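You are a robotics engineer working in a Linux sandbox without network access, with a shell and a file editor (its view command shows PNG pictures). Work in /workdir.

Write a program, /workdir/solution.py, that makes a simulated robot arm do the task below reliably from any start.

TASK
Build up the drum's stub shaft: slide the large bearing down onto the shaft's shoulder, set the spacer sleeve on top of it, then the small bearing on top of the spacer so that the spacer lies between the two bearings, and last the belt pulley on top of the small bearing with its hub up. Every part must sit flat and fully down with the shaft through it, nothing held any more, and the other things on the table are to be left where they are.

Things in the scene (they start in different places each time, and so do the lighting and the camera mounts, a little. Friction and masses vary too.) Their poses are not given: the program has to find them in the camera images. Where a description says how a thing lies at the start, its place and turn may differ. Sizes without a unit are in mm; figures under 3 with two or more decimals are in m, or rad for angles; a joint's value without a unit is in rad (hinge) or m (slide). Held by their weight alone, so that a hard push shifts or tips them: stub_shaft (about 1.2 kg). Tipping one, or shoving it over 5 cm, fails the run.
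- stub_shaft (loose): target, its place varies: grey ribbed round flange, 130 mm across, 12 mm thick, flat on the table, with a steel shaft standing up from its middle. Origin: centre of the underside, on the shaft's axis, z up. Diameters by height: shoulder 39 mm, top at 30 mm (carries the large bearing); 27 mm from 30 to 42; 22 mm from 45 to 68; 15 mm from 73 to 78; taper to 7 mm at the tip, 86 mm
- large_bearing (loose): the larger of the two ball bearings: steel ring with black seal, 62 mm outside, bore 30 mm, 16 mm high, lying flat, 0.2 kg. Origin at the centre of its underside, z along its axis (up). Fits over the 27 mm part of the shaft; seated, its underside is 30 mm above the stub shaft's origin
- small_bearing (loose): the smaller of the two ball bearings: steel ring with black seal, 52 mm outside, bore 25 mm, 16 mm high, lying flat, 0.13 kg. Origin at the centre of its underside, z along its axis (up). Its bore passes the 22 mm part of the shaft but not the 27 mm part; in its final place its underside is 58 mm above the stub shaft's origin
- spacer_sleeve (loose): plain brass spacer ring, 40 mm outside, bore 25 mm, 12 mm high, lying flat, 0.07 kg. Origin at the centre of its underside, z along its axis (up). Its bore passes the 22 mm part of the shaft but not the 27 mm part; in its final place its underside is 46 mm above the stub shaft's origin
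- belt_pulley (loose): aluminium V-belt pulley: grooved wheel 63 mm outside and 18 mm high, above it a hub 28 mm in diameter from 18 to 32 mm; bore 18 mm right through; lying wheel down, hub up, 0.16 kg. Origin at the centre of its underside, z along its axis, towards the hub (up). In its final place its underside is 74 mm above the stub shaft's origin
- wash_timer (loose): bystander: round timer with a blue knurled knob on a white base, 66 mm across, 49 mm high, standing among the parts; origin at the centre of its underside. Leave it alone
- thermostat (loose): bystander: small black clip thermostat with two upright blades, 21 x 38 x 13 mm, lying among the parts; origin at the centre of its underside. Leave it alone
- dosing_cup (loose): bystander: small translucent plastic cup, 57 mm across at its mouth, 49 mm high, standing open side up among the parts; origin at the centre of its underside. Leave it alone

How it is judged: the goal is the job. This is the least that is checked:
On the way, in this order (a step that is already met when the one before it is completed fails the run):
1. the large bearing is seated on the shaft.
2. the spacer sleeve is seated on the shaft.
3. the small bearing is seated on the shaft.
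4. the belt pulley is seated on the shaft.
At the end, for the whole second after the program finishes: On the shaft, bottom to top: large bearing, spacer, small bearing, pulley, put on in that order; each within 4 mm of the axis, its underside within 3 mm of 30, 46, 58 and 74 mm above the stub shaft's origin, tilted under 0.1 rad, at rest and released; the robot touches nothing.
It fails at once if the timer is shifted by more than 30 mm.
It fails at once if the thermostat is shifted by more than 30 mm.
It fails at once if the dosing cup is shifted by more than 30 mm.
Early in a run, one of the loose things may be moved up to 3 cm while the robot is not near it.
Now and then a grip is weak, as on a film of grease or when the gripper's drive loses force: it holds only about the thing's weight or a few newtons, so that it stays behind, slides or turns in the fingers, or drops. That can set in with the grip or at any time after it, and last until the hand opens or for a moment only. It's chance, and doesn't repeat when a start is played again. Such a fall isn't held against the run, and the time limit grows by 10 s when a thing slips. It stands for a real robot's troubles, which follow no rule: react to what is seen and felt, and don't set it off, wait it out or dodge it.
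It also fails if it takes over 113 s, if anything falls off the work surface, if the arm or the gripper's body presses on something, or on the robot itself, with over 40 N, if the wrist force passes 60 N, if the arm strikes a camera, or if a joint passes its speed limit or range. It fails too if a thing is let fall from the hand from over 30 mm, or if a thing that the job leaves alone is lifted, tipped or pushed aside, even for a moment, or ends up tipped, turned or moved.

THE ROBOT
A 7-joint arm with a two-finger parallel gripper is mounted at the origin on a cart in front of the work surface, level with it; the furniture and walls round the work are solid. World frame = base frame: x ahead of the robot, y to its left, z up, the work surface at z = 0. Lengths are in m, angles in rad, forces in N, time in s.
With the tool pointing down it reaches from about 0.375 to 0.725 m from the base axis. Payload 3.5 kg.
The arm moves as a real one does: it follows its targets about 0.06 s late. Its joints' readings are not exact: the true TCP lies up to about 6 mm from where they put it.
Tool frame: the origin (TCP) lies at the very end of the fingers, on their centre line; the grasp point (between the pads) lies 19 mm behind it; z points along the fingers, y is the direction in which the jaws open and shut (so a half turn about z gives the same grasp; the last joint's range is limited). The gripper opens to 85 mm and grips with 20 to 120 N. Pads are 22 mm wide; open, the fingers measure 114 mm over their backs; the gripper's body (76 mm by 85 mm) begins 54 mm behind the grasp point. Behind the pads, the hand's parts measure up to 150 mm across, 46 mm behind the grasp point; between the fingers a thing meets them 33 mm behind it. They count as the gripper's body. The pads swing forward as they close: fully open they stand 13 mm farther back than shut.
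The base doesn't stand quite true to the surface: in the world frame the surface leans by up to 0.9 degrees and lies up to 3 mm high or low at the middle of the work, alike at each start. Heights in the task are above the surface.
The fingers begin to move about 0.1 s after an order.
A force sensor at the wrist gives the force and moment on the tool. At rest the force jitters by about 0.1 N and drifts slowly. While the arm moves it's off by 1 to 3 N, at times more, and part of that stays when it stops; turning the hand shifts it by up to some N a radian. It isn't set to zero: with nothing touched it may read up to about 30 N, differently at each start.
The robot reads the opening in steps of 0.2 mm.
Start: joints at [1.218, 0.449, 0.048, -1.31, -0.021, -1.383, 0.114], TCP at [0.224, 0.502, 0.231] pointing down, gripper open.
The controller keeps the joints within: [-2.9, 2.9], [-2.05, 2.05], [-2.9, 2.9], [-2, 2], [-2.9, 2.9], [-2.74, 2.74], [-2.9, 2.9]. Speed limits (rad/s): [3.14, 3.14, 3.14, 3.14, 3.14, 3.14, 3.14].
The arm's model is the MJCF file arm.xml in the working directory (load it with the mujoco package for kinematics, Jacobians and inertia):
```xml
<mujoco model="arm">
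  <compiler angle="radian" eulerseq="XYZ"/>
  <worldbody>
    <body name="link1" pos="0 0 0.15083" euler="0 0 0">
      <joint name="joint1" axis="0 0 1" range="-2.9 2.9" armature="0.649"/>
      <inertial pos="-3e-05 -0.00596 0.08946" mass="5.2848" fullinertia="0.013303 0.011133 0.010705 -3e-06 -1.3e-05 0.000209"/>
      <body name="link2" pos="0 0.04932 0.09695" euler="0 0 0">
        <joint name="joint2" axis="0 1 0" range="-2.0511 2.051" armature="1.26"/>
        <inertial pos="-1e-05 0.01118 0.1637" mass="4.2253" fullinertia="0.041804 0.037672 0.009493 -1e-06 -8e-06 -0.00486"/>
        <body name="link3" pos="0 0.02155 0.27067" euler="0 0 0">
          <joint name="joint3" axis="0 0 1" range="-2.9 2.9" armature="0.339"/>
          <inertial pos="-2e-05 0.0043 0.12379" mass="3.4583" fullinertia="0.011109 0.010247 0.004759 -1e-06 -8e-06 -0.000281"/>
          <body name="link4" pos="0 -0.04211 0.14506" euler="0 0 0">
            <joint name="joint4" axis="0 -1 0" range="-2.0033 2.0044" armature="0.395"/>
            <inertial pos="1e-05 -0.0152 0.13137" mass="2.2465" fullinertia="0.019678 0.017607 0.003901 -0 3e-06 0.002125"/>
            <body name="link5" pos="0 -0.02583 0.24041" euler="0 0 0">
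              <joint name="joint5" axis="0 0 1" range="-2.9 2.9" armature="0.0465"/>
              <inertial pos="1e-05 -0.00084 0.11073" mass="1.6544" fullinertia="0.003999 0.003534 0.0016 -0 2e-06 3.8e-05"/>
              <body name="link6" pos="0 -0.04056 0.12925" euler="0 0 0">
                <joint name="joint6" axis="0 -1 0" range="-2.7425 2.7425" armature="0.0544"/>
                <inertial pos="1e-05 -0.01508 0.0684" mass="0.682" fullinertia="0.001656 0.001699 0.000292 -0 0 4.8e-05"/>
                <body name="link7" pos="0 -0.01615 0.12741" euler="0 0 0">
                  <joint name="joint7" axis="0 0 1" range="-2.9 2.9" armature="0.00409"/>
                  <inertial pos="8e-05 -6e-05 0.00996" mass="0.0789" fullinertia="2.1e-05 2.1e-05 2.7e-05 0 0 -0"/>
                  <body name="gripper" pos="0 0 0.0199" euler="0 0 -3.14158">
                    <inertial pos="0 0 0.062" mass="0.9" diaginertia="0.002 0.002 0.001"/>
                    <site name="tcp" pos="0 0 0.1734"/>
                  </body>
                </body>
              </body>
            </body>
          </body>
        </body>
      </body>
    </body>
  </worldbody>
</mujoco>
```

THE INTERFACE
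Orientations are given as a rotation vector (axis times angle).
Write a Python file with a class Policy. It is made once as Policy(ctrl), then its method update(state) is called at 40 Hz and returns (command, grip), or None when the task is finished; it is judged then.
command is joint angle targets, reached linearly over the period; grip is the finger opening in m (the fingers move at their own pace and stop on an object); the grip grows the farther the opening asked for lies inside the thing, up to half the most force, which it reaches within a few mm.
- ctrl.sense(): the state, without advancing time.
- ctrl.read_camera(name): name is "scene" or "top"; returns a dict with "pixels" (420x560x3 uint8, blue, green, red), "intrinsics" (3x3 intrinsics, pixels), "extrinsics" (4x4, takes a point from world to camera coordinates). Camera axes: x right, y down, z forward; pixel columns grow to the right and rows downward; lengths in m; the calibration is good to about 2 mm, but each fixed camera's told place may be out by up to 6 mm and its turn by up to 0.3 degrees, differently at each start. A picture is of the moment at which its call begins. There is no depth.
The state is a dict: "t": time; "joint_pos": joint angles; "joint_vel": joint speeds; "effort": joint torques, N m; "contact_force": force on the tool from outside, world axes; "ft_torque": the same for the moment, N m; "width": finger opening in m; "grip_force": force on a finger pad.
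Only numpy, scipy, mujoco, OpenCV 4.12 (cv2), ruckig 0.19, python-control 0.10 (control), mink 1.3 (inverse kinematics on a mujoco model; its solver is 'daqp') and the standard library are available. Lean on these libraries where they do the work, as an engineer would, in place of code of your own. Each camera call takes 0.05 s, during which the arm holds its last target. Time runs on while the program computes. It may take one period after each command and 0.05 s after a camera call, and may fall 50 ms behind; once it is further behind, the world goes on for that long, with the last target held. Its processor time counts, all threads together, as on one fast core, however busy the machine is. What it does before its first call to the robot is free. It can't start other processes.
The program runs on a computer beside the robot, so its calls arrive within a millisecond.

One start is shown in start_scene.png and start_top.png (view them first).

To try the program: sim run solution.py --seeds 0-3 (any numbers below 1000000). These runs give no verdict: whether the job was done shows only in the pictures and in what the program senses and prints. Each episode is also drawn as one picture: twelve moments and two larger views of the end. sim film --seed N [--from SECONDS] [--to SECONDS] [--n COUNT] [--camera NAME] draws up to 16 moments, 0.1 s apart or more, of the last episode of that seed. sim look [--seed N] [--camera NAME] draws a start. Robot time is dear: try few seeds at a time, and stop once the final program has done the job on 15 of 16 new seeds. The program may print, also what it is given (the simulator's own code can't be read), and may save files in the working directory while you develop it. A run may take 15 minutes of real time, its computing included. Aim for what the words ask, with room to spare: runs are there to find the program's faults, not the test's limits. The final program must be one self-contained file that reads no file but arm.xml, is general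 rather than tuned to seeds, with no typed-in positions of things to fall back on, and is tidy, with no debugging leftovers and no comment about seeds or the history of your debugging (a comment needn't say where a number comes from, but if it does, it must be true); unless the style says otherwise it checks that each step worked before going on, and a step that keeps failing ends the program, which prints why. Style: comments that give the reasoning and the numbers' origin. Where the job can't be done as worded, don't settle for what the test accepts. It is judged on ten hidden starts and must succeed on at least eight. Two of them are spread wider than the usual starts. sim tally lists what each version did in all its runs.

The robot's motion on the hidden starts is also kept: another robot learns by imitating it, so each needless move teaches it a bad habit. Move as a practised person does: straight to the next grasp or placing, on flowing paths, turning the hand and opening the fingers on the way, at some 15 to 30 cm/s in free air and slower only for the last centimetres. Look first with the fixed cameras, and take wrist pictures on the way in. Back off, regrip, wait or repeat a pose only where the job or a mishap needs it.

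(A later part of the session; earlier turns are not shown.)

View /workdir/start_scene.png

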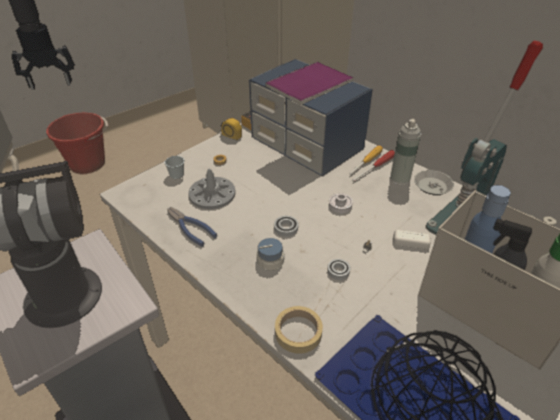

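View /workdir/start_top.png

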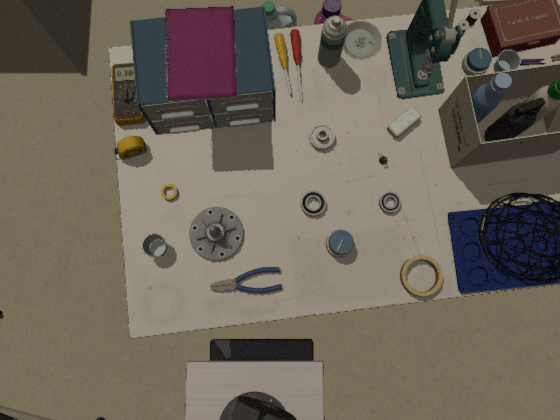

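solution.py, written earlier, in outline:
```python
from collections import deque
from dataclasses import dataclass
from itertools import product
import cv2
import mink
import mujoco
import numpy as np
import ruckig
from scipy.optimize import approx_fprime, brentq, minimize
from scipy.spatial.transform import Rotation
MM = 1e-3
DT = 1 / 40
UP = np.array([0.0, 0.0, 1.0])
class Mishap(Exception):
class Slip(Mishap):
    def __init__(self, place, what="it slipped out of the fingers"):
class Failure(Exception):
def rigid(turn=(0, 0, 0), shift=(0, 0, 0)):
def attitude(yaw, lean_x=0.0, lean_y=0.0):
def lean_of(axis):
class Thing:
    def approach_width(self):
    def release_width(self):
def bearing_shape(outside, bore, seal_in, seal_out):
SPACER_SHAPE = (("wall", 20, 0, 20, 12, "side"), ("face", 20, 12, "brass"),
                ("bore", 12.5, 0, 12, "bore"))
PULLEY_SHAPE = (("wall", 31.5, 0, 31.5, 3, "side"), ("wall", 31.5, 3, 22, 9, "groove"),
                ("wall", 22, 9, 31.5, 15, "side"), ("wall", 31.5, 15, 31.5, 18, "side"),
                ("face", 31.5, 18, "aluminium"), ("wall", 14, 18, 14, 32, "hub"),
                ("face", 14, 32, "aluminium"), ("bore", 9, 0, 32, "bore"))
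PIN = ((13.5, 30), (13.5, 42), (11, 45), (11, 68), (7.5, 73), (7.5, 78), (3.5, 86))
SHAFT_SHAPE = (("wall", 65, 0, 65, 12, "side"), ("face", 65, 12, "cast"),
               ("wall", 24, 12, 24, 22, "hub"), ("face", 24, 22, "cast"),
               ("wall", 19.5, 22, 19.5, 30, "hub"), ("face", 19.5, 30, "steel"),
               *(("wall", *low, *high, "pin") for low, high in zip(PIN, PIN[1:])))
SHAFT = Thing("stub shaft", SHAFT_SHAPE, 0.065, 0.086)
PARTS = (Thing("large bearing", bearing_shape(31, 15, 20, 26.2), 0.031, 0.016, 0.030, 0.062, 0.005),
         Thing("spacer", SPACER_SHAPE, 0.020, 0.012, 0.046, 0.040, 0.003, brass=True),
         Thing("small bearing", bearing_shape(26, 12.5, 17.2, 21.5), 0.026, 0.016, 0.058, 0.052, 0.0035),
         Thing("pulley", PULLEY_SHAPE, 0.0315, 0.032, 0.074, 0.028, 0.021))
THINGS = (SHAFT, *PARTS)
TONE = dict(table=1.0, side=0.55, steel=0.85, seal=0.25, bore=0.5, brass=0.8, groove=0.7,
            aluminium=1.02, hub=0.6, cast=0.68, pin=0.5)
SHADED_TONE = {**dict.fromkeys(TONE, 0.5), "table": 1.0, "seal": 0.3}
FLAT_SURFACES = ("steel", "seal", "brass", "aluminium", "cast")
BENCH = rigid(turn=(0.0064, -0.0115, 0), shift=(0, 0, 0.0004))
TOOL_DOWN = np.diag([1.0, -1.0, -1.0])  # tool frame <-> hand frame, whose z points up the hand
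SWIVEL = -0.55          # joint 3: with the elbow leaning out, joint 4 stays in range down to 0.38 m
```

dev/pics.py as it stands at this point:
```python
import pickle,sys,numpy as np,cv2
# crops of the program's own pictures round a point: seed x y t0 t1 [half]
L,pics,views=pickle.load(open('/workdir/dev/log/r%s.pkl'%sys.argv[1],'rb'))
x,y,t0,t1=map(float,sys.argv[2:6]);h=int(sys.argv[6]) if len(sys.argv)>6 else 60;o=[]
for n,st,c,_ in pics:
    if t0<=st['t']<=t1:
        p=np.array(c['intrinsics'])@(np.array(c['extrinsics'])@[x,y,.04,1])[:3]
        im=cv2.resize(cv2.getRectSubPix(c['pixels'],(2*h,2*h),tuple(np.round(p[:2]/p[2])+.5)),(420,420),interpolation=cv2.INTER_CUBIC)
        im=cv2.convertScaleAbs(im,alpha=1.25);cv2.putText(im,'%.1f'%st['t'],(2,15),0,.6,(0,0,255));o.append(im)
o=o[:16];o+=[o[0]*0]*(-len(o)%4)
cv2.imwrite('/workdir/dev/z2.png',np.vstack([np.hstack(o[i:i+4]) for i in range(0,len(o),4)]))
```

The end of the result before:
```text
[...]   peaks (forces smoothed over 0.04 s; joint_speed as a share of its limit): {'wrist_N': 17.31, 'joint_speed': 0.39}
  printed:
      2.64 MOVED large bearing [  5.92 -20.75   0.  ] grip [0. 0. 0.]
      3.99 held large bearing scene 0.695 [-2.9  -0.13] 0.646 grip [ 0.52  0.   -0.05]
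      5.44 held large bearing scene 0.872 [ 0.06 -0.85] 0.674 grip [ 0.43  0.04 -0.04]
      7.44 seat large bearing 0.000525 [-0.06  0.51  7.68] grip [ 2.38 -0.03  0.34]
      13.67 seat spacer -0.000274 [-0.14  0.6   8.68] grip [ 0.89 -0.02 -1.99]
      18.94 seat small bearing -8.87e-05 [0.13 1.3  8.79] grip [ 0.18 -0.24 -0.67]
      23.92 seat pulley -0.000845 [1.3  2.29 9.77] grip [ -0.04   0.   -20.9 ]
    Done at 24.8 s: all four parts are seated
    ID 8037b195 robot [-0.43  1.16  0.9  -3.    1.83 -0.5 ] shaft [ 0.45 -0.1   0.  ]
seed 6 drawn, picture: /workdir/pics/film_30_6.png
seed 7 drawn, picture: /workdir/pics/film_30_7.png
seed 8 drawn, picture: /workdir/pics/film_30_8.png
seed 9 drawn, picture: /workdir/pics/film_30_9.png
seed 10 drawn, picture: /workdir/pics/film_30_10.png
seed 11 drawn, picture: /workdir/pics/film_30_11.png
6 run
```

```bash
cd /workdir; cat > dev/replay.py <<'E'
import sys,pickle,os,io,contextlib; sys.path.insert(0,'/workdir'); os.chdir('/workdir')
from solution import *
np.set_printoptions(precision=2,suppress=True,linewidth=170)
def record(seed):
    L,pics,_=pickle.load(open('dev/log/r%d.pkl'%seed,'rb')); k=[0]
    class C:
        def sense(s): return pics[k[0]][1]
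        def read_camera(s,n): assert pics[k[0]][0]==n; k[0]+=1; return pics[k[0]-1][2]
    p=Policy(C()); calls=[]; depth=[0]
    for m in('lay','see','take','loosen','see_held','restart'):
        def w(*a,m=m,f=getattr(p.belief,m)):
            if not depth[0]: calls.append((m,a))
            depth[0]+=1; r=f(*a); depth[0]-=1; return r
        setattr(p.belief,m,w)
    for i,l in enumerate(L):
        st=dict(t=l[0],joint_pos=l[7],contact_force=l[3],width=l[5],grip_force=l[6])
        if p.update(st) is None: break
    return calls
R=[]
for s in map(int,sys.argv[1:]):
    try: R.append(record(s))
    except Exception as e: print(s,repr(e))
mu=np.zeros(6)
for it in range(3):
    H=np.eye(6)/np.r_[[.002]*3,[.004]*3]**2; g=-H@mu; first=[]
    for calls in R:
        b=Belief(); b.mean[12:18]=mu; P0=np.linalg.inv(b.cov[12:18,12:18]); res=[]
        for m,a in calls:
            if m=='see_held': res.append(a[1]-project(b.camera(a[0]),b.held_place(a[0])))
            getattr(b,m)(*a)
        H=H+P0-P0@b.cov[12:18,12:18]@P0; g=g+P0@(b.mean[12:18]-mu); first.append(res[0])
    print(np.array(first).T); mu=mu+np.linalg.solve(H,g); print(mu*1e3,np.sqrt(np.diag(np.linalg.inv(H)))*1e3)
E
OMP_NUM_THREADS=1 python dev/replay.py 6 7 8 9 10 11
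cat > dev/diff.py <<'E'
import pickle,sys,numpy as np,cv2
o=[]
for s in sys.argv[1:]:
    L,pics,_=pickle.load(open('/workdir/dev/log/r%s.pkl'%s,'rb'))
    a,b=[cv2.cvtColor(pics[i][2]['pixels'],cv2.COLOR_BGR2GRAY)[90:370,90:460] for i in(1,-1)]
    im=cv2.resize(np.dstack([b,b,a]),None,fx=1.25,fy=1.25,interpolation=cv2.INTER_CUBIC);cv2.putText(im,s,(2,20),0,.7,(0,255,255),2);o.append(im)
o+=[o[0]*0]*(-len(o)%4)
cv2.imwrite('/workdir/dev/z2.png',np.vstack([np.hstack(o[i:i+4]) for i in range(0,len(o),4)]))
E
python dev/diff.py 0 1 2 3 4 5 6 7 8 9 10 11
cat > dev/stat.py <<'E'
import pickle,sys,numpy as np
for s in sys.argv[1:]:
    L,pics,_=pickle.load(open('/workdir/dev/log/r%s.pkl'%s,'rb'))
    t,c,m,f,tq,w,g,q=[np.array(x) for x in zip(*L)]
    cl=np.array([np.interp(t-.075,t,c[:,k]) for k in range(3)]).T
    on=(g>20)&(np.linalg.norm(m[:,:2]-m[-1,:2],axis=1)<.008);i=np.flatnonzero(on);o=''
    for seg in np.split(i,np.flatnonzero(np.diff(i)>5)+1):
        F=f[seg]-np.median(f[seg[:14]],0);k=seg[16:]
        if len(k): o+=' | err %.1f lat %.1f fz %.1f/%.1f'%(1e3*np.linalg.norm((m-cl)[k,:2],axis=1).max(),np.linalg.norm(F[16:,:2],axis=1).max(),F[16:-10,2].max(initial=0),F[:,2].max())
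    print(s,o)
E
mv dev/stat.py dev/sts.py; python dev/sts.py 0 1 2 3 6 7 8 9 10 11
```

View /workdir/dev/z2.png

```text
Done at 27.6 s: all four parts are seated
Done at 28.9 s: all four parts are seated
Done at 30.1 s: all four parts are seated
Done at 27.4 s: all four parts are seated
Done at 27.6 s: all four parts are seated
Done at 24.8 s: all four parts are seated
[[-0.7  -1.69 -0.14 -0.86 -1.48 -2.9 ]
 [-0.11 -0.46 -0.42 -0.18 -0.15 -0.13]]
[ 0.78  0.85  2.46 -1.92  2.26 -1.81] [1.3  1.47 1.34 1.79 1.94 1.93]
[[ 0.28 -0.71  0.92  0.07 -0.47 -1.97]
 [-0.17 -0.35 -0.21 -0.17 -0.07 -0.08]]
[ 0.78  0.85  2.46 -1.92  2.25 -1.81] [1.3  1.47 1.34 1.79 1.95 1.93]
[[ 0.28 -0.71  0.92  0.08 -0.47 -1.97]
 [-0.17 -0.34 -0.21 -0.17 -0.07 -0.08]]
[ 0.78  0.85  2.46 -1.92  2.25 -1.81] [1.3  1.47 1.34 1.79 1.95 1.93]
0  | err 1.6 lat 1.2 fz 0.4/13.1 | err 1.3 lat 4.7 fz 3.3/9.8 | err 2.2 lat 2.3 fz 1.5/8.6 | err 0.3 lat 1.3 fz 0.3/10.2
1  | err 1.6 lat 2.3 fz 1.0/11.2 | err 0.5 lat 0.9 fz 1.1/10.6 | err 0.1 lat 0.8 fz 0.1/8.3 | err 1.0 lat 0.8 fz 0.0/10.6
2  | err 1.4 lat 4.9 fz 5.6/5.9 | err 1.3 lat 2.8 fz 0.5/8.4 | err 0.2 lat 0.7 fz 0.5/7.7 | err 1.8 lat 1.2 fz 0.0/6.8
3  | err 0.8 lat 1.0 fz 0.1/7.2 | err 0.2 lat 1.4 fz 0.4/8.5 | err 1.4 lat 0.9 fz 0.6/9.4 | err 0.2 lat 1.0 fz 0.2/6.8
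6  | err 0.6 lat 0.9 fz 0.3/7.0 | err 0.3 lat 0.9 fz 0.4/6.7 | err 1.9 lat 0.9 fz 0.5/7.3 | err 0.4 lat 2.6 fz 0.5/9.5
7  | err 0.4 lat 1.0 fz 0.2/7.2 | err 1.2 lat 1.0 fz 0.5/7.6 | err 0.5 lat 0.8 fz 0.2/5.6 | err 2.1 lat 1.2 fz 0.1/5.7
8  | err 0.5 lat 1.4 fz 0.1/6.7 | err 0.6 lat 2.3 fz 2.0/6.8 | err 1.6 lat 0.7 fz 0.2/5.3 | err 0.8 lat 3.8 fz 1.1/8.6
9  | err 0.9 lat 1.4 fz 0.4/5.5 | err 2.9 lat 1.1 fz 0.3/5.1 | err 2.2 lat 1.1 fz 0.5/6.3 | err 0.3 lat 0.8 fz 0.3/5.7
10  | err 0.5 lat 1.0 fz 0.5/8.2 | err 0.5 lat 1.0 fz 0.5/8.9 | err 1.8 lat 0.7 fz 0.2/8.9 | err 0.4 lat 1.3 fz 0.2/8.8
11  | err 1.2 lat 1.4 fz 0.2/12.1 | err 1.8 lat 4.0 fz 2.3/11.6 | err 0.9 lat 2.9 fz 0.6/13.0 | err 1.1 lat 2.9 fz 0.4/13.6
```

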